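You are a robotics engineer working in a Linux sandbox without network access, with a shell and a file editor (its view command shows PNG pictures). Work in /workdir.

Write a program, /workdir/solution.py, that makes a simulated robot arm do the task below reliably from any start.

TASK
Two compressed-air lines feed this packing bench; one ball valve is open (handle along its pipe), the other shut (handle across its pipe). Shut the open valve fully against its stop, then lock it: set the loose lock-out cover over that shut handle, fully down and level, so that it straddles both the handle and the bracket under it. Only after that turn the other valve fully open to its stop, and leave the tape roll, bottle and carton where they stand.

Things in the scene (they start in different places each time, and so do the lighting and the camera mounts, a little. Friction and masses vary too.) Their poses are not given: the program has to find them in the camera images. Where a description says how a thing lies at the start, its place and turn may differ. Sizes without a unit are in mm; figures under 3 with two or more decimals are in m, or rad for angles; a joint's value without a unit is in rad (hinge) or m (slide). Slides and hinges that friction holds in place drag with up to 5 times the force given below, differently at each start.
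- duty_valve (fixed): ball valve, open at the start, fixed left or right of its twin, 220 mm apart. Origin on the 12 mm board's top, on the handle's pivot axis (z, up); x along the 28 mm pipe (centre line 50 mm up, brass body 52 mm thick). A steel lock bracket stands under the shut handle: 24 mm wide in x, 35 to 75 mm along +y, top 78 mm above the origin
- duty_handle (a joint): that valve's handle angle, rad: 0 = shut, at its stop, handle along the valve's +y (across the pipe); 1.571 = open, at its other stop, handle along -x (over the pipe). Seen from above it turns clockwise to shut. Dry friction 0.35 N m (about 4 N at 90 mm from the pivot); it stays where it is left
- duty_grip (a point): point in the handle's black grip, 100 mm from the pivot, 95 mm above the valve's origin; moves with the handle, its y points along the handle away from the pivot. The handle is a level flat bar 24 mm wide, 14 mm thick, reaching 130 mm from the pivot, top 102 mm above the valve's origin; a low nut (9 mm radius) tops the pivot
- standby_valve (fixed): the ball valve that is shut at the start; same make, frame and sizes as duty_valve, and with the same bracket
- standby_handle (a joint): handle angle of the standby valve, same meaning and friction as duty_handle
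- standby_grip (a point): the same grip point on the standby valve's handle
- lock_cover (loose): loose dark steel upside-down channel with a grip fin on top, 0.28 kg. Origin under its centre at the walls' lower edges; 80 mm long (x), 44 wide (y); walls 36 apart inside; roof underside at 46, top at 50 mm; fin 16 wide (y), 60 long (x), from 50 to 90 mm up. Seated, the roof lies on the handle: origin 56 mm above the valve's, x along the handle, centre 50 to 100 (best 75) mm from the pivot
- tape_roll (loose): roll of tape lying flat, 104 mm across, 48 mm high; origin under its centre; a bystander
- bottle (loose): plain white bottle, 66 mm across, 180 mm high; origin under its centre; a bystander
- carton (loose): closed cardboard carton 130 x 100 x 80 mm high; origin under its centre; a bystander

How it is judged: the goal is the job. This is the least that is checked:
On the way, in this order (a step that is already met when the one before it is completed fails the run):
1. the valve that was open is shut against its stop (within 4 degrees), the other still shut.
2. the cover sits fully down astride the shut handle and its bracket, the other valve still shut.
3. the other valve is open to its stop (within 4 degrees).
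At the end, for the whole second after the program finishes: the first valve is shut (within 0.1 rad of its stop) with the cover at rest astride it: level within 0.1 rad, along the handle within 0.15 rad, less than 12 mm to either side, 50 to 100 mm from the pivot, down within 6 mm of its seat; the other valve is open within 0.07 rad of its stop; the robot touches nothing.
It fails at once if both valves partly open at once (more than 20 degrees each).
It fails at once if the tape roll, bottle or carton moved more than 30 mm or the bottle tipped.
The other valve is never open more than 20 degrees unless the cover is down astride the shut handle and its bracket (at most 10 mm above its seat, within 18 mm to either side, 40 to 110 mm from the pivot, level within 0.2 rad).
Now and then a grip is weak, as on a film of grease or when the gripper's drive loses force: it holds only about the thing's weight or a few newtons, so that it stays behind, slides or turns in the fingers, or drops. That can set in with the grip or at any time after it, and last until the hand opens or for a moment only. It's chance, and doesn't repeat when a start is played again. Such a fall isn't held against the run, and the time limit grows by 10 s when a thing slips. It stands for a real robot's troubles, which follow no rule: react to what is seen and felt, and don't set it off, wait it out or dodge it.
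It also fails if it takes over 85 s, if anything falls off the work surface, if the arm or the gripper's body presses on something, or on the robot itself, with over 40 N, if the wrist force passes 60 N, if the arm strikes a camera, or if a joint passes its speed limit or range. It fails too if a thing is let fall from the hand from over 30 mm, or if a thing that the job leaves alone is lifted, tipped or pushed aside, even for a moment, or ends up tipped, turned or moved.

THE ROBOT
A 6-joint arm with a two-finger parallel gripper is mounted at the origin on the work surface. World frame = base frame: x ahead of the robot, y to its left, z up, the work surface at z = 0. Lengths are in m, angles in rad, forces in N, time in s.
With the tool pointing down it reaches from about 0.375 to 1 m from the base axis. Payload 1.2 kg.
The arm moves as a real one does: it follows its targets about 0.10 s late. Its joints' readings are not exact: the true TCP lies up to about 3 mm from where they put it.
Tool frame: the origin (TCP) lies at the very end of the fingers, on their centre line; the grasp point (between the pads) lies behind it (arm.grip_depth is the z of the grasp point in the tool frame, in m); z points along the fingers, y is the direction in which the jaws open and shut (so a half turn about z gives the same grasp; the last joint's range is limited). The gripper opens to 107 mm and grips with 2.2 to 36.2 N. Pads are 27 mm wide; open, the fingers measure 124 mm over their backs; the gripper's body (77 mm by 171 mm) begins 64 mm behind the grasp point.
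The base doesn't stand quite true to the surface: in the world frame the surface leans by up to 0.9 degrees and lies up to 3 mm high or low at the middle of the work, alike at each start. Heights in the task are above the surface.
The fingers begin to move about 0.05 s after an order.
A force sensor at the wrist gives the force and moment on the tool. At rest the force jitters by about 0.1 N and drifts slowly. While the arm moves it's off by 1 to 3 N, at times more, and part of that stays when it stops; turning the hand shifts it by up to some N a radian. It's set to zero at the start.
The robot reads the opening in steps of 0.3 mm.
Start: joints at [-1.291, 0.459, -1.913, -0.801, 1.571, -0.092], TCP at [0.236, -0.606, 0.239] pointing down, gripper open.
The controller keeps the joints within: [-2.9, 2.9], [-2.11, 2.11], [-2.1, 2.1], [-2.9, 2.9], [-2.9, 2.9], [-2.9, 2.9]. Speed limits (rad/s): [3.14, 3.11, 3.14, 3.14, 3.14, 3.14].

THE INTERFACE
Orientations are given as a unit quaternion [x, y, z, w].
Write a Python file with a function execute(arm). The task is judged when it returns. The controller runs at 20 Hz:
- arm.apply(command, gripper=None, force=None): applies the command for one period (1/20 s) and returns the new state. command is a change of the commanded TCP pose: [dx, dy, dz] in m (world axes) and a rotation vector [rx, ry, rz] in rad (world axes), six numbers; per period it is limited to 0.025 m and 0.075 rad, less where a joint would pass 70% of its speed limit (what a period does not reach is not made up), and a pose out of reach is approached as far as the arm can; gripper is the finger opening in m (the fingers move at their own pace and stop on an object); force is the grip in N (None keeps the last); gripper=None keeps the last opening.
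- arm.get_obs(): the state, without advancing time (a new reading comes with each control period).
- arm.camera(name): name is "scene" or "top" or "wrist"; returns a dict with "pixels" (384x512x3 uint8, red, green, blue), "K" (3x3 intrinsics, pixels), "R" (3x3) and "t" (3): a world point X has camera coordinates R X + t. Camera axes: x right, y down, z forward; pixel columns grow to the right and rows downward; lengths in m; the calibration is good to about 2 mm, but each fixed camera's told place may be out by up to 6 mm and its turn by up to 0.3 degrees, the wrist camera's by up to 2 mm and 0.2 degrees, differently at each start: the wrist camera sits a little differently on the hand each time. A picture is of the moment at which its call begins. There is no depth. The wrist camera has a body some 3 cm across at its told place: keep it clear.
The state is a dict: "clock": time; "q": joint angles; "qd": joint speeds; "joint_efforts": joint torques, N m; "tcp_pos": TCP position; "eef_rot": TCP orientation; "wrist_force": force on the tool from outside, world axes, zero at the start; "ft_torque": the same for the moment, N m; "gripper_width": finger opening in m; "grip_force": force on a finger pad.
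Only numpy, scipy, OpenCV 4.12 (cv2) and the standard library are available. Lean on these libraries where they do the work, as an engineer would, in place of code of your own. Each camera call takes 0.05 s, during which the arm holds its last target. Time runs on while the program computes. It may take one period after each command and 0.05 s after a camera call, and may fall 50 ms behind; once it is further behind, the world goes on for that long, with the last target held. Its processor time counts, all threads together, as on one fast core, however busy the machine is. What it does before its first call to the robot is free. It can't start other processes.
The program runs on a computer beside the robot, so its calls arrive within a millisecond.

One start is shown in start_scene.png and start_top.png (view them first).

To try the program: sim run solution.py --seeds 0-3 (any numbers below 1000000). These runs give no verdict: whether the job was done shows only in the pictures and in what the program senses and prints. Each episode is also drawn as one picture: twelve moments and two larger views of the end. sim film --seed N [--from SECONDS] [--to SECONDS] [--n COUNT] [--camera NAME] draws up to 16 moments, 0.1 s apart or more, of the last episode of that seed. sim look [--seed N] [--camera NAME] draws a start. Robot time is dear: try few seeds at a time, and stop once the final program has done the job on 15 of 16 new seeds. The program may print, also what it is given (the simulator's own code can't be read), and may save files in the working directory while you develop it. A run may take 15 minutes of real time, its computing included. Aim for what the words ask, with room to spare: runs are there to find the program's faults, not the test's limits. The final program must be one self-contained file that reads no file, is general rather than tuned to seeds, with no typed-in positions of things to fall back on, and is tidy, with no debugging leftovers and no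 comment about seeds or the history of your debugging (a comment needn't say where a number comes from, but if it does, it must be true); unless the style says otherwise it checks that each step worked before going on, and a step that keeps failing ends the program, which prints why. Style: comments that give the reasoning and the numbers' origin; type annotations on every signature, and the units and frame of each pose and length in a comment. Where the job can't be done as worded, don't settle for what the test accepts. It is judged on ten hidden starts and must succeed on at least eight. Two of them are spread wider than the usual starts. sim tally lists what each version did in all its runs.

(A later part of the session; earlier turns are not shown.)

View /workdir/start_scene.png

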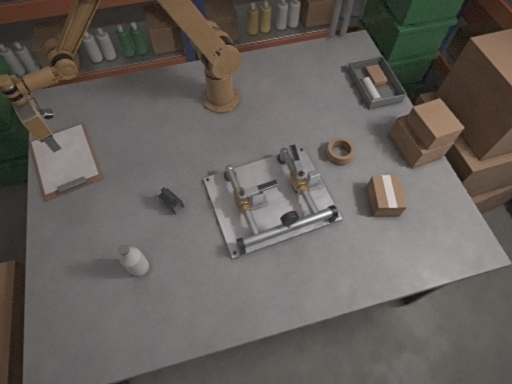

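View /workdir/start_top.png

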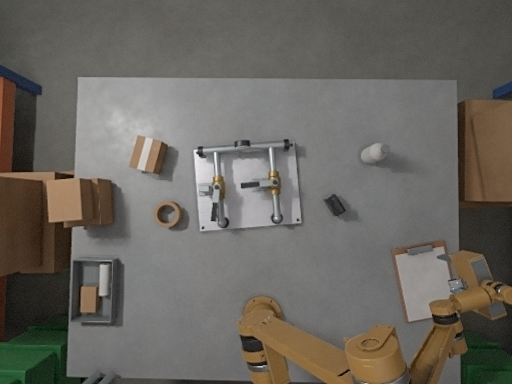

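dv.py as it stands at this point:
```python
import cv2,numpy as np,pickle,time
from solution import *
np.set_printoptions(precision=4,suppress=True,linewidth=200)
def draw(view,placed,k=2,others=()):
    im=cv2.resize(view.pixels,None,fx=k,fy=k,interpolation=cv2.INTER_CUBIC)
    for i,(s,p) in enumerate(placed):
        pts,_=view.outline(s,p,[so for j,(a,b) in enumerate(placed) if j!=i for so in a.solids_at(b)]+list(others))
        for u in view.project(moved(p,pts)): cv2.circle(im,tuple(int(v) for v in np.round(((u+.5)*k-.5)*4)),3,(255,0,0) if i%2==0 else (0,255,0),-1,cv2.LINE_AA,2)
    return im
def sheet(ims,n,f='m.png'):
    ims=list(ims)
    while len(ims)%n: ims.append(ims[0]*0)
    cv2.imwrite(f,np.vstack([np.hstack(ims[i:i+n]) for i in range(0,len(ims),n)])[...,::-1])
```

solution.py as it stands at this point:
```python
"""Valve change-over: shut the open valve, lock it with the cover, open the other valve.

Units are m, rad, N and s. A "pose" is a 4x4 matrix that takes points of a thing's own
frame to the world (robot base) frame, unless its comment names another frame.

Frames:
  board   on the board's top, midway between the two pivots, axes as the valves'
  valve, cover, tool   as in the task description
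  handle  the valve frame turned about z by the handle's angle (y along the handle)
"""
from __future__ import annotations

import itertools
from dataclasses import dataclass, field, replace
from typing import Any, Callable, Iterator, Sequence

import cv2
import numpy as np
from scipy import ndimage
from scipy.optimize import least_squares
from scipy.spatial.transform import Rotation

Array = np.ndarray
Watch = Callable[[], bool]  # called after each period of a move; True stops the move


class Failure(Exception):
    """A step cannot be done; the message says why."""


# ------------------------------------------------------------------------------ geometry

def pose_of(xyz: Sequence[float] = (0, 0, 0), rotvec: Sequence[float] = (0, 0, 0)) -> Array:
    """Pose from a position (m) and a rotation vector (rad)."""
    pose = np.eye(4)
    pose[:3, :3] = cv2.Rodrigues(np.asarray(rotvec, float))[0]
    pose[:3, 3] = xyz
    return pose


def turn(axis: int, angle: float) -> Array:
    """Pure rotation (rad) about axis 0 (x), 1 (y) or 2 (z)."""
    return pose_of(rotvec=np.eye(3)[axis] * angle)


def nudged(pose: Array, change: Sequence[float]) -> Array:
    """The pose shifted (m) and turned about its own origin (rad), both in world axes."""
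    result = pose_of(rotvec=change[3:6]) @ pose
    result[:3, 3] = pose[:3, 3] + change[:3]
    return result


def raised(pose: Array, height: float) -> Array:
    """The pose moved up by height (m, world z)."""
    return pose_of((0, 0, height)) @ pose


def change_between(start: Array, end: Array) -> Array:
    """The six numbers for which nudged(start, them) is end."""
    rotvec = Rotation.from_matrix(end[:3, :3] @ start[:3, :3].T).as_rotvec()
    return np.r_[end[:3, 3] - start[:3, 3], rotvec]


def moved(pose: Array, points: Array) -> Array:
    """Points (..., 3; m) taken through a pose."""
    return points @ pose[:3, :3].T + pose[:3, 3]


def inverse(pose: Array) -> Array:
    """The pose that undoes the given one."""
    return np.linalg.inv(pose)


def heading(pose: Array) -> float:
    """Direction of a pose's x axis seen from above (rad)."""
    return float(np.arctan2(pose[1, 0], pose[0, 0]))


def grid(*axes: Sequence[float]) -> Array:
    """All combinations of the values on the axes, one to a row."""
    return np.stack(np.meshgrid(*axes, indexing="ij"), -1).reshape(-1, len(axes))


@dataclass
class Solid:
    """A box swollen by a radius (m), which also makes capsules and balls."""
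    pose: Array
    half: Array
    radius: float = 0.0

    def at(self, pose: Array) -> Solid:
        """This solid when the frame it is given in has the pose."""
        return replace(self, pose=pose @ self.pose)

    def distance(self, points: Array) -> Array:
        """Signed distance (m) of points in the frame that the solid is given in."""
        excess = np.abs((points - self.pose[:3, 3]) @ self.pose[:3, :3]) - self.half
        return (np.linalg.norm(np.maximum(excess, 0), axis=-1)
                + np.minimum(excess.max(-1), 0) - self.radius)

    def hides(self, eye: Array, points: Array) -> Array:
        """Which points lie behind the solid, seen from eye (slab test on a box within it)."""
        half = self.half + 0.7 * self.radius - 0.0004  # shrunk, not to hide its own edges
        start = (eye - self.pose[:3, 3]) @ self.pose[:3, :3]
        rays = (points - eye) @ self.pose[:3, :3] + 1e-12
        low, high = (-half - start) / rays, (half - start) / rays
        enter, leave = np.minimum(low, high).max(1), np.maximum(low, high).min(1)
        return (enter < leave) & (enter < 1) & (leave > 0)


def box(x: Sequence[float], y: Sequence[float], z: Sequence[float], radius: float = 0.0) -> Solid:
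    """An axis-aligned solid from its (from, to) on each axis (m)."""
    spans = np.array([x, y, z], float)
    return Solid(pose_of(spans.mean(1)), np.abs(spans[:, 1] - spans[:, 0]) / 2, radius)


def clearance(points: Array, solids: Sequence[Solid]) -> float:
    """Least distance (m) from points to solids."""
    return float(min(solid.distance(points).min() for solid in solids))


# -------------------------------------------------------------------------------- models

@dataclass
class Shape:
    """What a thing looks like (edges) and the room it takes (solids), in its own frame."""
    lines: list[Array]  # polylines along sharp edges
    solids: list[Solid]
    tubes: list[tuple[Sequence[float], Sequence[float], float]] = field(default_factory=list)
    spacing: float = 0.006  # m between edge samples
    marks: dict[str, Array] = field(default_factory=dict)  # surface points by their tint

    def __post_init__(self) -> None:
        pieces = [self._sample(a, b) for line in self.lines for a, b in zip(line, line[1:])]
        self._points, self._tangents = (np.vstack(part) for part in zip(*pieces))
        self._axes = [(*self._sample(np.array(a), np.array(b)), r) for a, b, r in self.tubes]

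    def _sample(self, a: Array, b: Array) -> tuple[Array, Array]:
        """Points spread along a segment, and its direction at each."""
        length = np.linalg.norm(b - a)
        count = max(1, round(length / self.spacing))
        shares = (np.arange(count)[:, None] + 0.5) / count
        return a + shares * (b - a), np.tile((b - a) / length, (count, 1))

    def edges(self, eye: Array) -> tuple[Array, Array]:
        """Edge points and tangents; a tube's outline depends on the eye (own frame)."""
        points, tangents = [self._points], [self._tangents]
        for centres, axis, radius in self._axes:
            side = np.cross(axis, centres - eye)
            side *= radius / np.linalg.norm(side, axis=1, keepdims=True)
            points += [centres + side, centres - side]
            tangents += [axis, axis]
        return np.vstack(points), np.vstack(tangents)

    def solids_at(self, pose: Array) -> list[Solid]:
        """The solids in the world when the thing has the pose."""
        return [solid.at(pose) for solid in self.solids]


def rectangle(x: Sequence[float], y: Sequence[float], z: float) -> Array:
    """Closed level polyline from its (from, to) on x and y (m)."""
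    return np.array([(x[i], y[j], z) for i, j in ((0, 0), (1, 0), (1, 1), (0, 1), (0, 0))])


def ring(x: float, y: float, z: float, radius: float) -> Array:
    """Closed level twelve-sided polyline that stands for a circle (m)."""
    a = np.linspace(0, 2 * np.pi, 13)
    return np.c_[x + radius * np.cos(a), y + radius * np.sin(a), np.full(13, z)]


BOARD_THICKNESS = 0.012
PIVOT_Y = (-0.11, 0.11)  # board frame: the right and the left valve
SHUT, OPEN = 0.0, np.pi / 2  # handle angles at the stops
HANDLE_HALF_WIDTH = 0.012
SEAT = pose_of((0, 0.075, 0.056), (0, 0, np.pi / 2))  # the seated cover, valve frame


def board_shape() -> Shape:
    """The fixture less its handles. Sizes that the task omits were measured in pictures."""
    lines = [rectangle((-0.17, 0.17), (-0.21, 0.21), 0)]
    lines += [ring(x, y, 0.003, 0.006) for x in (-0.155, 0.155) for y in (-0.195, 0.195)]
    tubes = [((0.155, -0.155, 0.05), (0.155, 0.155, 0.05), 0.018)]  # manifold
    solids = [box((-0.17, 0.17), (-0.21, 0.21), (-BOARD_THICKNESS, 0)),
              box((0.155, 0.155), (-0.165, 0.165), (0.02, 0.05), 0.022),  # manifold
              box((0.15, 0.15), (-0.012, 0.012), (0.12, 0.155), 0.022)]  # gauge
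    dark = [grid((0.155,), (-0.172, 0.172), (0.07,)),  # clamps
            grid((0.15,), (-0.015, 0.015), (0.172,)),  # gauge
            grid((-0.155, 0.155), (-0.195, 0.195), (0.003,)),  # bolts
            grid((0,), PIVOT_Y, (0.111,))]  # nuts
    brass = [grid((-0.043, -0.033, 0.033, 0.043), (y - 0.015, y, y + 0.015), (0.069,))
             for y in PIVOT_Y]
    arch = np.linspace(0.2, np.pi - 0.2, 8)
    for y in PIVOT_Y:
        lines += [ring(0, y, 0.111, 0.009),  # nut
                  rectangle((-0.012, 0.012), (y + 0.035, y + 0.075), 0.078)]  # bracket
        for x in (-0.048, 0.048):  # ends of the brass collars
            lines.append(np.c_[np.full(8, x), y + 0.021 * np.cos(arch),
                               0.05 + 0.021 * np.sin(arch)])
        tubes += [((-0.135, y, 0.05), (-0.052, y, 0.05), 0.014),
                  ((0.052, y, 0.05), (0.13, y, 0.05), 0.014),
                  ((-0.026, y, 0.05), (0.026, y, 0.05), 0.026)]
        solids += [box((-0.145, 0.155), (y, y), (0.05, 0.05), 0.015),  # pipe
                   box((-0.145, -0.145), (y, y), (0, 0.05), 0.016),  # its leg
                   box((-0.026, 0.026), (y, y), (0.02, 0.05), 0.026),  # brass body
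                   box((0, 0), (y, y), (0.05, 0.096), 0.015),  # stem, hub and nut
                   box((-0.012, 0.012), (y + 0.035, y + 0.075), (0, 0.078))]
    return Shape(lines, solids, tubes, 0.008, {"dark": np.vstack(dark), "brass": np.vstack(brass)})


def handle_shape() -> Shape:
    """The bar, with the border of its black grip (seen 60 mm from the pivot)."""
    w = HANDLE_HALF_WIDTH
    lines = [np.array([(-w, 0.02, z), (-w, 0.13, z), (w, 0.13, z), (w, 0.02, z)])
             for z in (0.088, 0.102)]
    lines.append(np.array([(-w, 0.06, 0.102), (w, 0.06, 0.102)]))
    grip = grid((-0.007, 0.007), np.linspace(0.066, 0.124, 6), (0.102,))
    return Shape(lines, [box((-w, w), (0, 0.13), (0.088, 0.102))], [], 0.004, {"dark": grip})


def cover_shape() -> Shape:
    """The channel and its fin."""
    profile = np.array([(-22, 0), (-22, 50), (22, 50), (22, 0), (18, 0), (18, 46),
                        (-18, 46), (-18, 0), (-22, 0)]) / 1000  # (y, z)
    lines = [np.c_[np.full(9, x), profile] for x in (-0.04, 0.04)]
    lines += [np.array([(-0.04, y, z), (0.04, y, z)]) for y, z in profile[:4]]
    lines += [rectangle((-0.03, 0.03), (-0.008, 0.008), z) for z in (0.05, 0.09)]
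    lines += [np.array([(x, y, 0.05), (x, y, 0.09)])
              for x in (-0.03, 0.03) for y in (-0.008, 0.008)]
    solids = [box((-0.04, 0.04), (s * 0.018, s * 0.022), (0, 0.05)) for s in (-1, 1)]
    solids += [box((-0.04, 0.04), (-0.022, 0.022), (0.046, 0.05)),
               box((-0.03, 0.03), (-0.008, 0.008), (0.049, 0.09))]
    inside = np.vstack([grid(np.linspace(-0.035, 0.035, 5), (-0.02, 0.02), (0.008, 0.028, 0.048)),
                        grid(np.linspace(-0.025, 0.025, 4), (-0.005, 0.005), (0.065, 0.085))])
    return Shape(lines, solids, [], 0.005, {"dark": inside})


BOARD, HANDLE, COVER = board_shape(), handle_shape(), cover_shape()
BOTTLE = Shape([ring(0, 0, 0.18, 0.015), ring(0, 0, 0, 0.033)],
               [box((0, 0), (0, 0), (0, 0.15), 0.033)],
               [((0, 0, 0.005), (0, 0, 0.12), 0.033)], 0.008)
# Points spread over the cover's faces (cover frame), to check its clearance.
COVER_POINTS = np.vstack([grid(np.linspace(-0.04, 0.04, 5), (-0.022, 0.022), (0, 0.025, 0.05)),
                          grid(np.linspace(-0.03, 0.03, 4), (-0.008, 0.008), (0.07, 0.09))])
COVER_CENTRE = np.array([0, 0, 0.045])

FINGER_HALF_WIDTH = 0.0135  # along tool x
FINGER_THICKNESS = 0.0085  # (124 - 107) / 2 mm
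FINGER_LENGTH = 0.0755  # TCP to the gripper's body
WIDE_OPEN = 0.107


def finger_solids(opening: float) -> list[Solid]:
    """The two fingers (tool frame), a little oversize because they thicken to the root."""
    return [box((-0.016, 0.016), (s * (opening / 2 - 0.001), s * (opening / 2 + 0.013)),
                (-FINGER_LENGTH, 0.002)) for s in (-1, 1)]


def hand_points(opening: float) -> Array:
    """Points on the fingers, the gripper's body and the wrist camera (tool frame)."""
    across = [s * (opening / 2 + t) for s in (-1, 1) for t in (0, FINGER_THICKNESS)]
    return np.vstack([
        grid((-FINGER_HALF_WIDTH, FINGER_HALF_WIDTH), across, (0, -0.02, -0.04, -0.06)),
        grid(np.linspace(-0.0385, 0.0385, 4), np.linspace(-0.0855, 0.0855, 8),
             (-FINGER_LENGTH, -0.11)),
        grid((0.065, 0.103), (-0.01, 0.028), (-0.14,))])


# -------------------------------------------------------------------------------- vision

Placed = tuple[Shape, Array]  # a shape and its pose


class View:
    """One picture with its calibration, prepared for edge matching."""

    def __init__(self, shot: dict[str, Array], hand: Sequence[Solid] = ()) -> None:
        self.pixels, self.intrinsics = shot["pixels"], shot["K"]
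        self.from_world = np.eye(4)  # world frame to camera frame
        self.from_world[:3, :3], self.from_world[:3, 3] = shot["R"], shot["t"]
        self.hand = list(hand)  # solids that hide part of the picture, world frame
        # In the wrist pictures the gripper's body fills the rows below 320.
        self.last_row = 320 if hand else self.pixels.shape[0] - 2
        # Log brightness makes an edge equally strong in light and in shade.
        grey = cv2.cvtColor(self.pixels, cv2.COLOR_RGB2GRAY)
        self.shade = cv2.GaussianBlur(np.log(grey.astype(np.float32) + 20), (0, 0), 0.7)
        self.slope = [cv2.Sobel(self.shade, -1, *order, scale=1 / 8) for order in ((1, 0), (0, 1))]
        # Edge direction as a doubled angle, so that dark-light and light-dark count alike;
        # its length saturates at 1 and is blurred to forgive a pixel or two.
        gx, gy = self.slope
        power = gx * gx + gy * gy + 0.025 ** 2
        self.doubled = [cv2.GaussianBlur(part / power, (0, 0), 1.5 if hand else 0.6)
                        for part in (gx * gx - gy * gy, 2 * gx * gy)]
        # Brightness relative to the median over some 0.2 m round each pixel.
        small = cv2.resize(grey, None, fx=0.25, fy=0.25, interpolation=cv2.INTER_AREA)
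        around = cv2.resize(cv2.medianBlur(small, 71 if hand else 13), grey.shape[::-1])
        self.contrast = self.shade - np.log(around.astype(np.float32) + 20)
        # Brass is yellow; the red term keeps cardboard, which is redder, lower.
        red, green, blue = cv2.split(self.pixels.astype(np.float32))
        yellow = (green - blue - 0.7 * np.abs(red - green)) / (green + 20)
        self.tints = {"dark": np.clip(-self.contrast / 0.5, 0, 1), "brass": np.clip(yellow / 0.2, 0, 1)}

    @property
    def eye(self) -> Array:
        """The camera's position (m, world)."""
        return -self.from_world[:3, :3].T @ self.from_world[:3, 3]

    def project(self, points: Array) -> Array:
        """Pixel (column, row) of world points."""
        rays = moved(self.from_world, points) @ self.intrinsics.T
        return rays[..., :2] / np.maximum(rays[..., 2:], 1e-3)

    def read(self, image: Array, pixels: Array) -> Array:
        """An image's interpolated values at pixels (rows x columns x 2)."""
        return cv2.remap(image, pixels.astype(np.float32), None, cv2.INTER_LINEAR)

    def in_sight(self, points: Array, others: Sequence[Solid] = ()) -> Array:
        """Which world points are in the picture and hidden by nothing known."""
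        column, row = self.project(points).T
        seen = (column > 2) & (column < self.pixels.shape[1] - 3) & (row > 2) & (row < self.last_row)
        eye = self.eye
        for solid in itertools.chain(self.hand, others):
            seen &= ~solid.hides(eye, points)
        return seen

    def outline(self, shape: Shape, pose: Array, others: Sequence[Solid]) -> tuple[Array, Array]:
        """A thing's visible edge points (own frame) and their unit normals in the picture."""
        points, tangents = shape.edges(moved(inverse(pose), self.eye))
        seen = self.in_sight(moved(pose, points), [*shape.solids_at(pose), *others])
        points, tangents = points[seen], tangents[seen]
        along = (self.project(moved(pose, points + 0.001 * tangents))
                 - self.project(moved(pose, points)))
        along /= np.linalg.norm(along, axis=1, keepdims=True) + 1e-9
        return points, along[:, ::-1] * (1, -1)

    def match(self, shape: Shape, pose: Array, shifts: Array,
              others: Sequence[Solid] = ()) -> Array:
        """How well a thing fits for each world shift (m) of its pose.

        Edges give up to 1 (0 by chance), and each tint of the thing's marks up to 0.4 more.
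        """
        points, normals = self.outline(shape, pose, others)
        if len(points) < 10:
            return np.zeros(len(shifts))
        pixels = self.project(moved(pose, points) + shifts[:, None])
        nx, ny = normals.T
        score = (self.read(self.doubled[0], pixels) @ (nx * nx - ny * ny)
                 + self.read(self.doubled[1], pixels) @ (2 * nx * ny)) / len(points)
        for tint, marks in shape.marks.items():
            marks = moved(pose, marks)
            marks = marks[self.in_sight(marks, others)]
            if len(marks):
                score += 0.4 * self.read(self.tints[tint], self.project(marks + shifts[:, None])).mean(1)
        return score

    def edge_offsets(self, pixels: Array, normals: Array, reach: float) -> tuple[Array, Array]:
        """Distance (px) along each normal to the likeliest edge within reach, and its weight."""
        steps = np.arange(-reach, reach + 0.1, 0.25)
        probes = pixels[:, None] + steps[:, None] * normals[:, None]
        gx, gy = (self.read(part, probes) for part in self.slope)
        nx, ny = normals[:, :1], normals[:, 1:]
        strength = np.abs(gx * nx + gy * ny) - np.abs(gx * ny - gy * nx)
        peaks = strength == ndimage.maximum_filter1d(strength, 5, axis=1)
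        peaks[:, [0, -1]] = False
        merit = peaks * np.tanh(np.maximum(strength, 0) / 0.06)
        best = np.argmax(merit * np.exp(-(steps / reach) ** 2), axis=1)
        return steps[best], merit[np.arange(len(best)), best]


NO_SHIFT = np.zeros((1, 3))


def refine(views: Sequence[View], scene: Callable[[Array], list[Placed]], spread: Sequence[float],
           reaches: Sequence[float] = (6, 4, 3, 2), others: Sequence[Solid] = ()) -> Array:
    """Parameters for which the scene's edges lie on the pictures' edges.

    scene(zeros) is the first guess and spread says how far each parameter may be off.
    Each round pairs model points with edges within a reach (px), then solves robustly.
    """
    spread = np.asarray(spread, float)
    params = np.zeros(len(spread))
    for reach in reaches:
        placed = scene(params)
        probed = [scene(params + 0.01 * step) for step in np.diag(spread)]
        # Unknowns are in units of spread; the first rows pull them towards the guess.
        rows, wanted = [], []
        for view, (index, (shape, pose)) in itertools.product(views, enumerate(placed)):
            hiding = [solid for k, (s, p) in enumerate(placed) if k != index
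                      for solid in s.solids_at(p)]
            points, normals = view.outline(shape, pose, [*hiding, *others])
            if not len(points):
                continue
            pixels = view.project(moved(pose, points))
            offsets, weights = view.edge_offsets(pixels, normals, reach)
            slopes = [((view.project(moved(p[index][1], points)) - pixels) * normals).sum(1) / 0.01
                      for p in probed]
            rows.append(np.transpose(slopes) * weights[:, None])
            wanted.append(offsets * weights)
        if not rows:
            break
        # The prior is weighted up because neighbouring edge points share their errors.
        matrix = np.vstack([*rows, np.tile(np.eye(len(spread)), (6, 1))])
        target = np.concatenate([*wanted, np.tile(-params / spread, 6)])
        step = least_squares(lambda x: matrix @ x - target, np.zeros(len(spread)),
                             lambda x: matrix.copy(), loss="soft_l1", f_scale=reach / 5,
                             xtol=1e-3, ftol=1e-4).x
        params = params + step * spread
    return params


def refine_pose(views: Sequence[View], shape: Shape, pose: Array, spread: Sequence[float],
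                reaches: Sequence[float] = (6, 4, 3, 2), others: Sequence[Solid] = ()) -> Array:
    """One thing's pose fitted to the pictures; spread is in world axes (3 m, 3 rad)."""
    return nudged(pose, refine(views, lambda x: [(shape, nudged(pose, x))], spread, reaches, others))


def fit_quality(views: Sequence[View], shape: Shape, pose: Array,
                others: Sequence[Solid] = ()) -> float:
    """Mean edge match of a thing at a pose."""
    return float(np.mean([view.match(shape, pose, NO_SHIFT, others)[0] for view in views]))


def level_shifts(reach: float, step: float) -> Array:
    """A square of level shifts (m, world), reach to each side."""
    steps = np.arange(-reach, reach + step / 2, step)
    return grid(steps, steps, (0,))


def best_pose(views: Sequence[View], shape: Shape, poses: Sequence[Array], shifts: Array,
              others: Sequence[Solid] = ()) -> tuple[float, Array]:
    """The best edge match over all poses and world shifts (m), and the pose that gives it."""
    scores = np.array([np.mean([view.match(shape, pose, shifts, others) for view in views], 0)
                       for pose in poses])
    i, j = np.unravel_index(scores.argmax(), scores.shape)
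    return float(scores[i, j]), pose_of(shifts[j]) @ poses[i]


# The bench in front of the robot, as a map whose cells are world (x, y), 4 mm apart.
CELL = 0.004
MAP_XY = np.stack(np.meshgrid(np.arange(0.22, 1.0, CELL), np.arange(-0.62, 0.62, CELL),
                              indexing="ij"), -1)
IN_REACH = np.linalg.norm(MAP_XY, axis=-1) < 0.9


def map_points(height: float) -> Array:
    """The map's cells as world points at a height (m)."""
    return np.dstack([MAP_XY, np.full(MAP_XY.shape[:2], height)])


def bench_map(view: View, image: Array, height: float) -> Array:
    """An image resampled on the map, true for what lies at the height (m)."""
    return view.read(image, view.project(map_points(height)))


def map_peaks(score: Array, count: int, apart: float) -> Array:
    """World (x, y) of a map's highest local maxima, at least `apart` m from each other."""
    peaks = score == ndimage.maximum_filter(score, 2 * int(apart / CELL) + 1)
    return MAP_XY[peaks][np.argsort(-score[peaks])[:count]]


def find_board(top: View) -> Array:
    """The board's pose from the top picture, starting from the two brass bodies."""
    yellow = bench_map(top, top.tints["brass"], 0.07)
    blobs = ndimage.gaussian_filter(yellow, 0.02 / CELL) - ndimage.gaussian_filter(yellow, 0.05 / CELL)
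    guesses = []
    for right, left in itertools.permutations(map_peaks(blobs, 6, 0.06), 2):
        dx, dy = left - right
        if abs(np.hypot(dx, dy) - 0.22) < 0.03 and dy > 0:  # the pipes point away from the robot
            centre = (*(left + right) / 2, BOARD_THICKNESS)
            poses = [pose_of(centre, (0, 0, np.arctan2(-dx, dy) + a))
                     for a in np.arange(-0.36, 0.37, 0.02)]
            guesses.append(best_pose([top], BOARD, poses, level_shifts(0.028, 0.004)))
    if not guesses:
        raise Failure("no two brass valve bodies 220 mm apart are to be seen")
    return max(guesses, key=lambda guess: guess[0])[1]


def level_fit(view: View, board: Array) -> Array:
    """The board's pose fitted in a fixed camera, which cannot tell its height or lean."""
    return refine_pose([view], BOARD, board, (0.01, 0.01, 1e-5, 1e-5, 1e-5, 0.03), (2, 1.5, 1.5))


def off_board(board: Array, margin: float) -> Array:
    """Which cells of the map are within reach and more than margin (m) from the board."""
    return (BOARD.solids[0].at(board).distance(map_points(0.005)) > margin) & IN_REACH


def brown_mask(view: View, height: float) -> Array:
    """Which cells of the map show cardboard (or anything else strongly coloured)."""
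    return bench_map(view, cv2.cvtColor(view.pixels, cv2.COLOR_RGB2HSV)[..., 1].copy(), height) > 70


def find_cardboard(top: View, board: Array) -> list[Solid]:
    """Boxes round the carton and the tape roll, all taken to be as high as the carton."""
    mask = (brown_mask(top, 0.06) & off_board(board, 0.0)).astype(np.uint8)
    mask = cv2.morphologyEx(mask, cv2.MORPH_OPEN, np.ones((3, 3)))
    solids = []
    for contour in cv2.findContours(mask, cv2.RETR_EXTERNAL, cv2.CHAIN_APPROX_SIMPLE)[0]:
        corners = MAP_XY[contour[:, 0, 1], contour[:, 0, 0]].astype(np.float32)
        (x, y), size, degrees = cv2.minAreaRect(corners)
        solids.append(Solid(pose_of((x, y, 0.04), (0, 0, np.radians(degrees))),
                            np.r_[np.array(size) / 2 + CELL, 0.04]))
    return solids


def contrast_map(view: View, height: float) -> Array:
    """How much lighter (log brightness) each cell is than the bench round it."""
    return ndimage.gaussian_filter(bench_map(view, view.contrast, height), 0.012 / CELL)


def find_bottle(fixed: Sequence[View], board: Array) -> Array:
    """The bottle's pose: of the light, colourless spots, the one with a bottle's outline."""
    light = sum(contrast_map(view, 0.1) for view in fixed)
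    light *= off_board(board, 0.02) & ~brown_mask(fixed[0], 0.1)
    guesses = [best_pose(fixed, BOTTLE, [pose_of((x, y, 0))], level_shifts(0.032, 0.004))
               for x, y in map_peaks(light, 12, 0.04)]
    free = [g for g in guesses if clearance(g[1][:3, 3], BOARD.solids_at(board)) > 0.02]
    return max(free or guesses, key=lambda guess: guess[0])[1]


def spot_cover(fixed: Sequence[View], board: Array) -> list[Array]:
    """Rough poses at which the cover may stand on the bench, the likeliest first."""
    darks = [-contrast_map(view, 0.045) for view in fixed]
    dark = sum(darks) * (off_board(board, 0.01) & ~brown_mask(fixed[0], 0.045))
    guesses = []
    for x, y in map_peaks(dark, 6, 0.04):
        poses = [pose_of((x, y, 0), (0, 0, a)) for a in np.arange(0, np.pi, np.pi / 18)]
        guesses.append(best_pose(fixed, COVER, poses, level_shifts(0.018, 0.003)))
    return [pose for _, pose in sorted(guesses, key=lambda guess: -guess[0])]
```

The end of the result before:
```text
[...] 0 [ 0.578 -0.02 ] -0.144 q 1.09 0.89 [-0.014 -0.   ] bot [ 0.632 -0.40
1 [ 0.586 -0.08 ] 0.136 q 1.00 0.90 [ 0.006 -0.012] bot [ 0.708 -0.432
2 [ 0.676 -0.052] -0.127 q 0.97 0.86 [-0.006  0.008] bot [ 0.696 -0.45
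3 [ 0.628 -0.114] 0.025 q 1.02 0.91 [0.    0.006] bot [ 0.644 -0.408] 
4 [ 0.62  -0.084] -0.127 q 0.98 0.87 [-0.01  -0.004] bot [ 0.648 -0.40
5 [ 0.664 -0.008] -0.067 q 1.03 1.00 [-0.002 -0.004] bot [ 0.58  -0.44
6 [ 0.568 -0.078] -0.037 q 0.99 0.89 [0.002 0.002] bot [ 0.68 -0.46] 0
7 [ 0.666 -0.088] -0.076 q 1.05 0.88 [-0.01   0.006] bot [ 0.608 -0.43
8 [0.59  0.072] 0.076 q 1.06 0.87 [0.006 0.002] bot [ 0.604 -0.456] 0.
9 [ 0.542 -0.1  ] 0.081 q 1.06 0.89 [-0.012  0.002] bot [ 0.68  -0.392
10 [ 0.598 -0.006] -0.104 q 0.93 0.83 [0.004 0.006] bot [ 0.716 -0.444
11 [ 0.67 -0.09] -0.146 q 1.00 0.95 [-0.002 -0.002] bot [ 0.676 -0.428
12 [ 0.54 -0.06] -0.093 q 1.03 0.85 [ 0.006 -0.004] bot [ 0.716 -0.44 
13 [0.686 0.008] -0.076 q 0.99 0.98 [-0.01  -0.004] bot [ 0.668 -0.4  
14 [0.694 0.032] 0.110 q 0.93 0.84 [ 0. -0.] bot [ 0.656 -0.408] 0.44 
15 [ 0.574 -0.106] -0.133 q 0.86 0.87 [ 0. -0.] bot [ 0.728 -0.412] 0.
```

```bash
cd /workdir; python3 - <<'E'
s=open('solution.py').read()
def rep(a,b):
    global s
    assert s.count(a)>=1,(a,s.count(a))
    s=s.replace(a,b)
rep("((0.155, -0.155, 0.05), (0.155, 0.155, 0.05), 0.018)","((0.15, -0.155, 0.05), (0.15, 0.155, 0.05), 0.017)")
rep("box((0.155, 0.155), (-0.165, 0.165), (0.02, 0.05), 0.022)","box((0.15, 0.15), (-0.165, 0.165), (0.05, 0.05), 0.02)")
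rep("grid((0.155,), (-0.172","grid((0.15,), (-0.172")
rep("for x in (-0.048, 0.048)","for x in (-0.046, 0.046)")
rep("0.021 * np","0.02 * np")
rep("0.111","0.109")
rep("for z in (0.088, 0.102)]","for z in (0.091, 0.102)]")
rep("(-w, 0.06, 0.102), (w, 0.06, 0.102)","(-w, 0.059, 0.102), (w, 0.059, 0.102)")
rep("(seen 60 mm","(seen 59 mm")
a=s.index("def level_fit");b=s.index("def off_board");s=s[:a]+s[b:]
open('vis_part.py','w').write(s)
E
cat > mot_part.py <<'E'


# ---------------------------------------------------------------------------- kinematics

# Link lengths (m), fitted to logged joint angles and TCP positions (residual 0.02 mm).
SHOULDER_HEIGHT, UPPER_ARM, FOREARM = 0.2637, 0.5184, 0.3792
WRIST_SIDE, WRIST_LINK, TOOL_LENGTH = 0.06, 0.1538, 0.2179
# The joint ranges used: inside the controller's, the elbow never quite straight and
# joint 5 well away from its singularity at 0.
LOWEST = np.array([-2.0, -0.5, -2.07, 0.5, -2.7, -2.85])
HIGHEST = np.array([2.0, 2.0, -0.3, 2.87, -0.45, 2.85])


def forward(q: Array) -> Array:
    """The tool's pose for the joint angles."""
    return (pose_of((0, 0, SHOULDER_HEIGHT), (0, 0, q[0])) @ turn(1, q[1])
            @ pose_of((0, 0, UPPER_ARM), (0, -q[2], 0)) @ pose_of((0, 0, FOREARM), (0, q[3], 0))
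            @ pose_of((0, WRIST_SIDE, WRIST_LINK), (0, 0, q[4] - np.pi / 2)) @ turn(1, np.pi / 2)
            @ pose_of((0, 0, TOOL_LENGTH), (0, 0, q[5] + np.pi)))


def joints_for(tool: Array) -> Array | None:
    """Joint angles for a tool pose with the wrist folded inwards; None if out of range.

    With the wrist as it starts (joint 5 positive), the elbow's limit keeps a vertical tool
    at least 0.61 m from the base axis, beyond the open handle and the cover. Folded inwards
    it serves 0.31 to about 0.7 m, and further when the tool leans outwards.
    """
    centre = tool[:3, 3] - TOOL_LENGTH * tool[:3, 2]
    q1 = np.arctan2(centre[1], centre[0]) - np.arcsin(WRIST_SIDE / np.hypot(*centre[:2]))
    plane = turn(2, -q1)[:3, :3]  # world to the arm's vertical plane
    centre, axes = plane @ centre, plane @ tool[:3, :3]
    q5 = -np.arccos(np.clip(-axes[1, 2], -1, 1))
    pitch = np.arctan2(axes[2, 2], -axes[0, 2]) % (2 * np.pi)  # wrist link, from straight up
    out = centre[0] - WRIST_LINK * np.sin(pitch)
    up = centre[2] - WRIST_LINK * np.cos(pitch) - SHOULDER_HEIGHT
    bend = (out ** 2 + up ** 2 - UPPER_ARM ** 2 - FOREARM ** 2) / (2 * UPPER_ARM * FOREARM)
    if abs(bend) > 1:
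        return None
    q3 = -np.arccos(bend)
    q2 = np.arctan2(out, up) + np.arctan2(FOREARM * np.sin(q3), UPPER_ARM + FOREARM * bend)
    link = np.array([np.sin(pitch), 0, np.cos(pitch)])  # the tool's x axis when q6 is 0
    q6 = np.arctan2(-link @ axes[:, 1], link @ axes[:, 0])
    q = np.array([q1, q2, q3, pitch - q2 + q3, q5, q6])
    return q if np.all((LOWEST <= q) & (q <= HIGHEST)) else None


def joint_path(tools: Sequence[Array]) -> Array | None:
    """Joint angles along a row of close tool poses; None if it can't be followed."""
    path = []
    for tool in tools:
        q = joints_for(tool)
        if q is None or (path and np.abs(q - path[-1]).max() > 1.5):  # joint 6 wrapped round
            return None
        path.append(q)
    return np.array(path)


def straight(start: Array, end: Array, count: int = 8) -> list[Array]:
    """Poses along the straight line between two poses."""
    change = change_between(start, end)
    return [nudged(start, share * change) for share in np.linspace(0, 1, count)]


def hand_pose(xyz: Sequence[float], yaw: float, lean: float, azimuth: float) -> Array:
    """Tool at xyz (m, world) pointing down, its x axis at yaw, then leant towards azimuth."""
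    axis = np.array([np.sin(azimuth), -np.cos(azimuth), 0])
    return pose_of(xyz, axis * lean) @ turn(2, yaw) @ turn(0, np.pi)


def sweep(points: Array, poses: Sequence[Array]) -> Array:
    """Where the points are (world) at each of the poses, in one list."""
    return np.vstack([moved(pose, points) for pose in poses])


# --------------------------------------------------------------------------------- robot

PERIOD = 0.05
FAST = 0.4  # m/s; the controller allows 0.5
TURN_RATE = 1.25  # rad/s of the tool; the controller allows 1.5
JOINT_RATE = 1.7  # rad/s; the controller allows 70% of 3.11
BUMP_FORCE = 30.0  # N; half of what the wrist may bear, and above any handle's friction
GRIP_FORCE = 36.0  # N; the gripper's most, which steel doesn't mind
LEANS = (0.0, 0.1, 0.2, 0.3, 0.4, 0.5, 0.6)  # rad; outward leans tried, least first


class Robot:
    """Smooth, force-guarded moves on top of the arm's pose increments."""

    def __init__(self, arm: Any) -> None:
        self.arm = arm
        self.state = arm.get_obs()
        self.q = np.array(self.state["q"])  # commanded joint angles
        self.target = forward(self.q)  # commanded tool pose
        # The wrist camera's pose in the tool frame.
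        self.mount = inverse(self.tool) @ inverse(View(arm.camera("wrist")).from_world)

    @property
    def tool(self) -> Array:
        """The measured tool pose."""
        return forward(self.state["q"])

    @property
    def force(self) -> Array:
        """The force on the tool (N, world axes), with the sensor's wandering offset."""
        return np.array(self.state["wrist_force"])

    @property
    def opening(self) -> float:
        """The measured gap between the pads (m)."""
        return float(self.state["gripper_width"])

    def command(self, q: Array, opening: float | None = None) -> None:
        """Aim at the joint angles for one period."""
        target = forward(q)
        self.state = self.arm.apply(change_between(self.target, target), opening, GRIP_FORCE)
        self.q, self.target = q, target

    def wait(self, seconds: float) -> Array:
        """Hold still; returns the mean force meanwhile (N, world axes)."""
        forces = []
        for _ in range(round(seconds / PERIOD)):
            self.command(self.q)
            forces.append(self.force)
        return np.mean(forces, 0)

    def jaws(self, opening: float, wait: bool = True) -> None:
        """Order an opening (m), and if asked, wait until the fingers have stopped."""
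        self.command(self.q, opening)
        seen = [self.opening]
        while wait and len(seen) < 50 and (len(seen) < 4 or np.ptp(seen[-3:]) > 0.0004):
            self.command(self.q)
            seen.append(self.opening)

    def follow(self, path: Array, speed: float = FAST, watch: Watch | None = None,
               ramp: float = 0.3) -> bool:
        """Run along joint angles at a TCP speed (m/s); True if the watch stopped it."""
        tools = [forward(q) for q in path]
        steps = np.array([change_between(a, b) for a, b in zip(tools, tools[1:])])
        needs = np.max([np.linalg.norm(steps[:, :3], axis=1) / speed,
                        np.linalg.norm(steps[:, 3:], axis=1) / TURN_RATE,
                        np.abs(np.diff(path, axis=0)).max(1) / JOINT_RATE], axis=0)
        times = np.r_[0, np.cumsum(needs + 1e-9)]
        # A steady pace averaged over the ramp time starts and ends gently.
        cruise, blend = int(np.ceil(times[-1] / PERIOD)), max(1, round(ramp / PERIOD))
        pace = np.convolve(np.full(cruise, times[-1] / cruise), np.full(blend, 1 / blend))
        before = self.force
        for progress in np.cumsum(pace):
            self.command(np.array([np.interp(progress, times, joint) for joint in path.T]))
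            if watch and watch():
                return True
            if np.linalg.norm(self.force - before) > BUMP_FORCE + np.linalg.norm(before):
                self.give_way()
                raise Failure("the hand ran into something")
        return False

    def trace(self, tools: Sequence[Array], speed: float = FAST, watch: Watch | None = None,
              ramp: float = 0.3) -> bool:
        """Run through tool poses, starting from the commanded one."""
        path = joint_path(tools)
        if path is None:
            raise Failure(f"the way to {np.round(tools[-1][:3, 3], 3)} m is out of reach")
        return self.follow(np.vstack([self.q, path]), speed, watch, ramp)

    def line(self, goal: Array, speed: float = FAST, watch: Watch | None = None,
             ramp: float = 0.3) -> bool:
        """Move in a straight line to a tool pose."""
        return self.trace(straight(self.target, goal)[1:], speed, watch, ramp)

    def give_way(self) -> None:
        """Take the target back to where the arm is, which ends a push."""
        self.follow(np.array([self.q, self.state["q"]]), ramp=PERIOD)

    def travel(self, goal: Array, obstacles: Sequence[Solid], opening: float) -> None:
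        """Move through the air to a tool pose, arching the way until it is clear."""
        end = joints_for(goal)
        if end is None:
            raise Failure(f"{np.round(goal[:3, 3], 3)} m is out of reach")
        hand = np.vstack([hand_points(opening), hand_points(self.opening)])
        at_ends = clearance(sweep(hand, [self.target, goal]), obstacles)
        shares = np.linspace(0, 1, 30)[:, None]
        for arch in np.arange(0, 0.5, 0.06):  # rad of the shoulder, which lifts the whole arm
            path = self.q + shares * (end - self.q)
            path[:, 1] -= arch * np.sin(np.pi * shares[:, 0])
            room = clearance(sweep(hand, [forward(q) for q in path]), obstacles)
            if room > min(0.02, 0.8 * at_ends):
                self.jaws(opening, wait=False)
                self.follow(path)
                return
        raise Failure(f"there is no clear way to {np.round(goal[:3, 3], 3)} m")

    def snap(self) -> View:
        """A wrist picture, taken at once."""
        shot = self.arm.camera("wrist")
        self.state = self.arm.get_obs()
        tool = inverse(np.block([[shot["R"], shot["t"][:, None]], [0, 0, 0, 1]])) @ inverse(self.mount)
        return View(shot, [solid.at(tool) for solid in finger_solids(self.opening)])

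    def look(self) -> View:
        """A wrist picture, taken when the arm has come to rest."""
        self.wait(0.25)
        return self.snap()

    def viewpoint(self, point: Array, distance: float, yaw: float, obstacles: Sequence[Solid]) -> Array:
        """A tool pose that shows a world point clear of the fingers, from a distance (m)."""
        azimuth = np.arctan2(point[1], point[0])
        for extra, lean in itertools.product((0, 0.04, 0.08, 0.12), LEANS):
            # 0.15 rad above the optical axis is the middle of the unobstructed rows.
            spot = moved(self.mount, np.array([0, -0.15, 1]) * (distance + extra))
            tool = hand_pose(point, yaw, lean, azimuth) @ pose_of(-spot)
            if (joints_for(tool) is not None
                    and clearance(moved(tool, hand_points(WIDE_OPEN)), obstacles) > 0.025):
                return tool
        raise Failure(f"there is nowhere to look at {np.round(point, 3)} m from")


# -------------------------------------------------------------------------------- valves

@dataclass
class Fixture:
    """The board's pose and the angles (rad) of its right and left handle."""
    board: Array
    angles: Array

    def valve(self, side: int) -> Array:
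        """A valve's pose (side 0 is the right one, 1 the left)."""
        return self.board @ pose_of((0, PIVOT_Y[side], 0))

    def handle(self, side: int, angle: float | None = None) -> Array:
        """A handle's pose, at its present angle or the one given."""
        return self.valve(side) @ turn(2, self.angles[side] if angle is None else angle)

    def placed(self) -> list[Placed]:
        """Its three shapes with their poses."""
        return [(BOARD, self.board), (HANDLE, self.handle(0)), (HANDLE, self.handle(1))]

    def solids(self) -> list[Solid]:
        """The room it takes (world)."""
        return [solid for shape, pose in self.placed() for solid in shape.solids_at(pose)]

    def read_angle(self, views: Sequence[View], side: int, others: Sequence[Solid] = ()) -> None:
        """Find a handle anywhere in its travel."""
        angles = np.arange(SHUT - 0.06, OPEN + 0.06, 0.02)
        scores = [fit_quality(views, HANDLE, self.handle(side, a), others) for a in angles]
        if max(scores) < 0.25:
            raise Failure("a valve handle is not to be seen")
        self.angles[side] = angles[np.argmax(scores)]

    def fit(self, views: Sequence[View], others: Sequence[Solid] = ()) -> None:
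        """Fit the board's pose and both angles to wrist pictures."""
        def changed(x: Array) -> Fixture:
            return Fixture(nudged(self.board, x[:6]), self.angles + x[6:])

        spread = (0.004, 0.004, 0.004, 0.008, 0.008, 0.02, 0.03, 0.03)
        best = changed(refine(views, lambda x: changed(x).placed(), spread, (4, 3, 2), others))
        self.board, self.angles = best.board, best.angles


PUSH_RADIUS = 0.108  # m from the pivot: on the grip, the whole finger inside the handle's end
PUSH_HEIGHT = 0.084  # m, valve frame: fingertips just below the handle, above all else
STOP_FORCE = 9.0  # N above the handle's friction that tells of the stop
AT_STOP = np.radians(2.5)  # how near its stop a handle must be seen; the task allows 4


def pusher_pose(fixture: Fixture, side: int, angle: float, sense: float, yaw: float,
                lean: float) -> Array:
    """Tool pose at which the closed fingers touch a handle at an angle, to turn it onwards.

    sense is +1 to open and -1 to shut; yaw is that of the tool's x axis from the board's.
    """
    handle = fixture.handle(side, angle)
    onwards = -sense * handle[:3, 0]
    pivot = fixture.valve(side)[:3, 3]
    tool = hand_pose((0, 0, 0), heading(fixture.board) + yaw, lean, np.arctan2(pivot[1], pivot[0]))
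    # The part of the fingers that is level with the handle, 4 to 18 mm behind their tips.
    tips = grid((-FINGER_HALF_WIDTH, FINGER_HALF_WIDTH), (-FINGER_THICKNESS, FINGER_THICKNESS),
                (-0.004, -0.018))
    standoff = HANDLE_HALF_WIDTH + (moved(tool, tips) @ onwards).max()
    tool[:3, 3] = moved(handle, np.array([sense * standoff, PUSH_RADIUS, PUSH_HEIGHT]))
    return tool


# --------------------------------------------------------------------------------- cover

GRIP_HEIGHT = 0.073  # m, cover frame: the grasp point, with the fingertips 11 mm off the roof
GRIP_DEPTH = 0.0115  # m from the grasp point to the fingertips
HOVER = 0.066  # m above its seat at which the cover's walls pass 13 mm over the nuts
APPROACH = 0.055  # m; back from the grasp by this much, the fingertips clear the fin


@dataclass
class Grasp:
    """A way to hold the cover by its fin, and where that takes it."""
    tool: Array  # tool pose, cover frame
    width: float  # m of fin between the pads
    flip: Array  # a half turn about z or none: the cover fits its seat either way

    @property
    def opening(self) -> float:
        """The opening (m) to come and go with."""
        return self.width + 0.03


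def backed_off(tool: Array, distance: float) -> Array:
    """The tool pose drawn back along the fingers by a distance (m)."""
    return tool @ pose_of((0, 0, -distance))


def carry_route(start: Array, end: Array, held: Array, inward: float) -> list[Array] | None:
    """Cover poses on an arc round the base, bowed inwards by up to `inward` m.

    held is the cover's pose in the tool frame. The cover turns whichever way round keeps
    joint 6 in its range.
    """
    ends = [joints_for(pose @ inverse(held)) for pose in (start, end)]
    if ends[0] is None or ends[1] is None:
        return None
    joints = ends[1] - ends[0]
    spin = heading(end) - heading(start)
    spin += 2 * np.pi * np.round((joints[0] - joints[5] - spin) / (2 * np.pi))
    rest = change_between(turn(2, spin) @ start, end)[3:]
    polar = [np.array([np.hypot(*p[:2, 3]), np.arctan2(p[1, 3], p[0, 3]), p[2, 3]])
             for p in (start, end)]
    route = []
    for share in np.linspace(0, 1, 16):
        radius, azimuth, z = polar[0] + share * (polar[1] - polar[0])
        radius -= inward * np.sin(np.pi * share)
        pose = pose_of(rotvec=share * rest) @ turn(2, share * spin) @ start
        pose[:3, 3] = radius * np.cos(azimuth), radius * np.sin(azimuth), z
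        route.append(pose)
    return route


# ----------------------------------------------------------------------------------- job

class Job:
    """The three steps, and what is known of the bench."""

    def __init__(self, arm: Any) -> None:
        self.robot = Robot(arm)
        # The arm starts out of the way, so these two pictures show the whole bench.
        self.fixed = [View(arm.camera(name)) for name in ("top", "scene")]
        self.fixture = Fixture(find_board(self.fixed[0]), np.array([SHUT, SHUT]))
        self.bystanders = [box((-1.5, 1.5), (-1.5, 1.5), (-0.1, 0))]  # so far, the bench
        self.cover: Array | None = None  # the cover's pose while it is not in the hand
        self.duty = 0  # side of the valve that is open at the start
        self.overview: list[View] = []

    def say(self, text: str) -> None:
        """Print a line of progress."""
        print(f"{self.robot.state['clock']:5.1f} s  {text}")

    def surroundings(self) -> list[Solid]:
        """All that the hand must keep clear of, bar the cover."""
        return [*self.bystanders, *self.fixture.solids()]

    def obstacles(self) -> list[Solid]:
        """All that the empty hand must keep clear of."""
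        return [*self.surroundings(), *([] if self.cover is None else COVER.solids_at(self.cover))]

    def look_at(self, point: Array, distance: float, yaw: float, opening: float = WIDE_OPEN) -> View:
        """Go and take a wrist picture of a world point from a distance (m)."""
        obstacles = self.obstacles()
        self.robot.travel(self.robot.viewpoint(point, distance, yaw, obstacles), obstacles, opening)
        return self.robot.look()

    def survey(self) -> None:
        """Measure the fixture with the wrist camera, and find the loose things."""
        fixture = self.fixture
        # Until the bottle is found, stay above its height everywhere.
        self.bystanders.append(box((-1.5, 1.5), (-1.5, 1.5), (0, 0.18)))
        middle = moved(fixture.board, np.array([-0.03, 0.02, 0.1]))
        view = self.look_at(middle, 0.27, heading(fixture.board))
        self.bystanders.pop()
        turned = [fixture.board @ turn(2, a) for a in np.arange(-0.05, 0.051, 0.01)]
        score, fixture.board = best_pose([view], BOARD, turned, level_shifts(0.02, 0.002))
        if score < 0.5:
            raise Failure("the wrist camera does not find the valves where they were seen")
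        for side in (0, 1):
            fixture.read_angle([view], side)
        fixture.fit([view])
        self.overview = [view]
        self.duty = int(np.argmax(fixture.angles))
        if fixture.angles.max() < np.pi / 4 or fixture.angles.min() > np.radians(20):
            raise Failure(f"expected one valve open and one shut, saw {fixture.angles} rad")
        # The fixed cameras are told less exactly: shift each until it agrees on the board.
        for fixed in self.fixed:
            seen = best_pose([fixed], BOARD, [fixture.board], level_shifts(0.02, 0.002))[1]
            fixed.from_world = fixed.from_world @ seen @ inverse(fixture.board)
        self.bystanders += BOTTLE.solids_at(find_bottle(self.fixed, fixture.board))
        self.bystanders += find_cardboard(self.fixed[0], fixture.board)
        self.spots = spot_cover(self.fixed, fixture.board)
        self.cover = self.spots[0]
        self.say(f"the {('right', 'left')[self.duty]} valve is open {fixture.board[:3,3]} {fixture.angles} {score}")

    def inspect_handle(self, side: int, opening: float) -> float:
        """Look closely at a handle and fit the fixture again; returns its angle (rad)."""
        fixture = self.fixture
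        middle = moved(fixture.handle(side), np.array([0, 0.06, 0.1]))
        view = self.look_at(middle, 0.21, heading(fixture.board), opening)
        hiding = [] if self.cover is None else COVER.solids_at(self.cover)
        fixture.read_angle([view], side, hiding)
        fixture.fit([view], hiding)
        self.say(f"inspect {fixture.board[:3,3]} {heading(fixture.board):.3f} {fixture.board[:2,2]} {fixture.angles}")
        return float(fixture.angles[side])

    def turn_valve(self, side: int, stop: float) -> None:
        """Turn a valve to a stop, and see that it is there."""
        felt = False
        for _ in range(3):
            felt = self.push_handle(side, stop)
            error = abs(self.inspect_handle(side, WIDE_OPEN) - stop)
            if felt and error < AT_STOP:
                self.say(f"handle felt at its stop, and seen within {np.degrees(error):.1f} degrees")
                return
        raise Failure("a handle will not come to rest against its stop")

    def push_handle(self, side: int, stop: float) -> bool:
        """Push a handle round with the closed fingers; True if its stop was felt.

        The fingers slide freely on the bar, so a small error in the pivot's place builds
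        up no force, as it would if they clamped it.
        """
        robot, fixture = self.robot, self.fixture
        sense = 1.0 if stop == OPEN else -1.0
        start = fixture.angles[side] - sense * 0.11  # 12 mm short of the handle
        slow, beyond = stop - sense * 0.07, stop + sense * 0.12  # 7 mm before, 13 mm past
        others = [*self.bystanders, *BOARD.solids_at(fixture.board),
                  *HANDLE.solids_at(fixture.handle(1 - side)), *COVER.solids_at(self.cover)]

        def arc(first: float, last: float) -> list[Array]:
            return [pusher_pose(fixture, side, a, sense, yaw, lean)
                    for a in np.linspace(first, last, 20)]

        for lean, yaw in itertools.product(LEANS, (0, np.pi / 2, -np.pi / 2)):
            whole = arc(start, beyond)
            whole = [backed_off(whole[0], 0.045), *whole, backed_off(whole[-1], 0.045)]
            if (joint_path(whole) is not None
                    and clearance(sweep(hand_points(0), whole), others) > 0.006):
                break
        else:
            raise Failure("there is no room to turn a handle")
        robot.travel(whole[0], self.obstacles(), 0.0)
        robot.jaws(0.0)
        zero = robot.force
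        if robot.line(whole[1], 0.08, lambda: robot.force[2] - zero[2] > 10):
            robot.line(whole[0])  # came down on something: the caller looks again
            return False
        zero = robot.wait(0.15)
        pushes: list[float] = []  # N against the turn
        pivot = fixture.valve(side)[:3, 3]

        def pushed_harder_than(limit: float) -> bool:
            onwards = sense * np.cross((0, 0, 1), robot.target[:3, 3] - pivot)
            pushes.append((zero - robot.force) @ onwards / np.linalg.norm(onwards))
            return pushes[-1] > limit

        # Friction is at most 5 x 0.35 N m, which is 16 N here.
        robot.trace(arc(start, slow), 0.07, lambda: pushed_harder_than(27))
        friction = float(np.median(pushes[-15:]))
        n = len(pushes)
        felt = robot.trace(arc(slow, beyond), 0.008, lambda: pushed_harder_than(friction + STOP_FORCE),
                           PERIOD)
        self.say(f"push lean {lean} yaw {yaw} fr {friction:.1f} {np.round(pushes[:n:4],1)} {np.round(pushes[n:],1)} {moved(inverse(fixture.valve(side)),robot.tool[:3,3])} vs {moved(inverse(fixture.valve(side)),arc(stop,stop)[0][:3,3])}")
        clear = pusher_pose(fixture, side, stop - sense * 0.07, sense, yaw, lean)
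        robot.line(clear, 0.05, ramp=0.15)
        robot.line(backed_off(clear, 0.045), ramp=0.2)
        fixture.angles[side] = stop
        return felt

    def seat(self) -> Array:
        """The pose that the cover is to have."""
        return self.fixture.valve(self.duty) @ SEAT

    def plan_carry(self, start: Array, held: Array, flip: Array) -> list[Array] | None:
        """Clear cover poses from start to above the seat; held is its pose in the tool frame."""
        end = raised(self.seat() @ flip, HOVER)
        load = np.vstack([COVER_POINTS, moved(inverse(held), hand_points(0.06))])
        for inward in (0, 0.05, 0.1, 0.15):
            route = carry_route(start, end, held, inward)
            if (route and joint_path([pose @ inverse(held) for pose in route]) is not None
                    and clearance(sweep(load, route), self.surroundings()) > 0.008):
                return route
        return None

    def plan_grasp(self, cover: Array) -> Grasp:
        """The most upright grasp that has room and reach all the way to the seat."""
        surroundings = self.surroundings()
        top = raised(cover, self.seat()[2, 3] + HOVER - cover[2, 3])
        options = []
        for quarter, lean, half in itertools.product(range(4), np.arange(-0.6, 0.61, 0.1), (0, 1)):
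            # The tool leans about the jaws' axis, so that the pads stay flat on the fin.
            tool = (pose_of((0, 0, GRIP_HEIGHT), (0, 0, quarter * np.pi / 2)) @ turn(0, np.pi)
                    @ turn(1, lean) @ pose_of((0, 0, GRIP_DEPTH)))
            grasp = Grasp(tool, 0.06 if quarter % 2 else 0.016, turn(2, half * np.pi))
            pick, place = cover @ tool, self.seat() @ grasp.flip @ tool
            tools = [backed_off(pick, APPROACH), pick, top @ tool,
                     raised(place, HOVER + 0.005), place, backed_off(place, APPROACH)]
            joints = [joints_for(pose) for pose in tools]
            if any(q is None for q in joints):
                continue
            room = clearance(sweep(hand_points(grasp.opening), tools), surroundings)
            if room > 0.006:
                # Across the fin is preferred, because closing the jaws then squares it.
                twist = abs(joints[1][5] - self.robot.q[5]) + abs(joints[4][5] - joints[1][5])
                cost = abs(lean) + 0.25 * (quarter % 2) + 0.05 * twist + 30 * max(0.02 - room, 0)
                options.append((cost, grasp))
        for _, grasp in sorted(options, key=lambda option: option[0]):
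            if self.plan_carry(top, inverse(grasp.tool), grasp.flip):
                return grasp
        raise Failure("there is no grasp of the cover that reaches its seat")

    def fit_cover(self, views: Sequence[View], cover: Array) -> Array:
        spread = (0.005, 0.005, 0.005, 0.01, 0.01, 0.05)
        return refine_pose(views, COVER, cover, spread, (4, 3, 2))

    def pick_cover(self) -> Grasp:
        robot = self.robot
        spot = self.cover
        point = moved(spot, COVER_CENTRE)
        first = self.look_at(point, 0.27, np.arctan2(point[1], point[0]))
        poses = [spot @ turn(2, a) for a in np.arange(-0.4, 0.41, 0.05)]
        score, cover = best_pose([first], COVER, poses, level_shifts(0.024, 0.002))
        self.cover = self.fit_cover([first], cover)
        self.say(f"cover {score:.2f} {self.cover[:3,3]} {change_between(spot,self.cover)}")
        grasp = self.plan_grasp(self.cover)
        robot.travel(backed_off(self.cover @ grasp.tool, APPROACH), self.obstacles(), grasp.opening)
        robot.jaws(grasp.opening)
        second = robot.snap()
        cover = self.fit_cover([first, second], self.cover)
        self.say(f"cover {fit_quality([second],COVER,cover):.2f} {change_between(self.cover,cover)} grasp {grasp.width} {grasp.tool[:3,2]}")
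        self.cover = cover
        zero = robot.force
        robot.line(self.cover @ grasp.tool, 0.08, lambda: robot.force[2] - zero[2] > 8)
        robot.wait(0.1)
        robot.jaws(0.0)
        self.say(f"gripped {robot.opening:.4f} {robot.state['grip_force']:.1f} {robot.force-zero}")
        return grasp

    def held_pose(self, held: Array) -> Array:
        view = self.robot.look()
        tool = self.robot.tool
        cover = refine_pose([view], COVER, tool @ held, (0.003, 0.003, 0.003, 0.02, 0.02, 0.02))
        self.say(f"held {change_between(tool@held,cover)} q {fit_quality([view],COVER,cover):.2f} w {self.robot.opening:.4f} {self.robot.state['grip_force']:.1f} {self.robot.force}")
        return inverse(tool) @ cover

    def lock(self) -> None:
        robot = self.robot
        grasp = self.pick_cover()
        held = self.held_pose(inverse(grasp.tool))
        self.cover = None
        count = [0]
        def watch() -> bool:
            count[0] += 1
            if count[0] % 5 == 0:
                robot.snap()
            return False
        robot.line(raised(robot.target, self.seat()[2, 3] + HOVER - (robot.target @ held)[2, 3]), 0.2, watch)
        held = self.held_pose(held)
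        route = self.plan_carry(robot.target @ held, held, grasp.flip)
        if route is None:
            raise Failure("no carry")
        robot.trace([pose @ inverse(held) for pose in route], 0.25, watch)
        held = self.held_pose(held)
        if robot.opening < 0.01:
            raise Failure("dropped")
        place = self.seat() @ grasp.flip @ inverse(held)
        robot.line(raised(place, HOVER), ramp=0.15)
        zero = robot.wait(0.15)
        log = []
        def touch() -> bool:
            log.append(robot.force - zero)
            return robot.force[2] - zero[2] > 6
        if not robot.line(raised(place, 0.008), 0.05, touch):
            robot.line(raised(place, -0.012), 0.012, touch, PERIOD)
        self.say(f"seated at {change_between(place, robot.tool)[:3]} max {np.abs(log).max(0)} {np.array(log)[-6:,2]}")
        robot.give_way()
        robot.jaws(grasp.opening)
        robot.line(backed_off(robot.target, APPROACH))
        view = robot.look()
        self.cover = refine_pose([view], COVER, self.seat(), (0.005, 0.005, 0.003, 0.03, 0.03, 0.05))
        self.say(f"seen {change_between(self.seat(), self.cover)} {fit_quality([view],COVER,self.cover):.2f}")

    def run(self) -> None:
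        self.survey()
        self.turn_valve(self.duty, SHUT)
        self.lock()
        self.turn_valve(1 - self.duty, OPEN)


def execute(arm: Any) -> None:
    """Do the job, or stop and say why not."""
    np.set_printoptions(precision=4, suppress=True, linewidth=250)
    try:
        Job(arm).run()
        print("done")
    except Failure as failure:
        print(f"stopped: {failure}")
E
cat > build.sh <<'E'
cat vis_part.py mot_part.py > solution.py
cat solution.py rec_part.py > dev.py
E
cat > rec_part.py <<'E'

_execute=execute
def execute(arm):
    import pickle,traceback
    rec={'obs':[],'cam':[]}
    class W:
        grip_depth=arm.grip_depth
        def get_obs(s): return arm.get_obs()
        def apply(s,c,g=None,f=None):
            o=arm.apply(c,g,f);rec['obs'].append(o);return o
        def camera(s,n):
            o=arm.get_obs();c=arm.camera(n);rec['cam'].append((n,o,c));return c
    try: _execute(W())
    except Exception: traceback.print_exc(file=__import__('sys').stdout)
    tag=int(rec['cam'][1][2]['pixels'].sum())%100000
    print('REC',tag);pickle.dump(rec,open(f'data/r{tag}.pkl','wb'))
E
sh build.sh; cat > t6.py <<'E'
from dv import *
r=np.random.default_rng(0)
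for i in range(5):
    q=r.uniform(LOWEST,HIGHEST);q[1]=r.uniform(.3,1);print(q,joints_for(forward(q)))
print(forward(np.array([-1.2914,0.4585,-1.9129,-0.8,1.5708,-0.0924])))
q0=np.array([-1.2914,0.4585,-1.9129,-0.8,1.5708,-0.0924])
for x in (.45,.55,.63):
  q1=joints_for(hand_pose((x,-.05,.22),0,0,0));print(q1,[round(moved(forward(q0+s*(q1-q0)),hand_points(.107))[:,2].min(),3) for s in np.linspace(0,1,11)])
E
python3 t6.py
```

```text
[ 0.5478  0.7246 -1.9975  0.5392 -0.8701  2.3527] [ 0.5478  0.7246 -1.9975  0.5392 -0.8701  2.3527]
[ 0.918   0.3235 -0.4149  2.4336 -2.6938  2.0372] [ 0.918   0.3235 -0.4149  2.4336 -2.6938  2.0372]
[ 0.9186  0.3198 -0.5422  1.7833 -2.0256 -0.4407] [ 0.9186  0.3198 -0.5422  1.7833 -2.0256 -0.4407]
[-1.5029  0.9866 -0.9245  1.9585 -1.8367  2.8341] [-1.5029  0.9866 -0.9245  1.9585 -1.8367  2.8341]
[ 0.7422  0.6677 -0.8514  1.4217 -2.396   1.2625] [ 0.7422  0.6677 -0.8514  1.4217 -2.396   1.2625]
[[ 0.3633 -0.9317 -0.0002  0.2361]
 [-0.9317 -0.3633  0.0006 -0.6055]
 [-0.0006 -0.0001 -1.      0.2384]
 [ 0.      0.      0.      1.    ]]
Traceback (most recent call last):
  File "/workdir/t6.py", line 8, in <module>
    q1=joints_for(hand_pose((x,-.05,.22),0,0,0));print(q1,[round(moved(forward(q0+s*(q1-q0)),hand_points(.107))[:,2].min(),3) for s in np.linspace(0,1,11)])
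                                                                                     ~~^~~
TypeError: unsupported operand type(s) for -: 'NoneType' and 'float'
```

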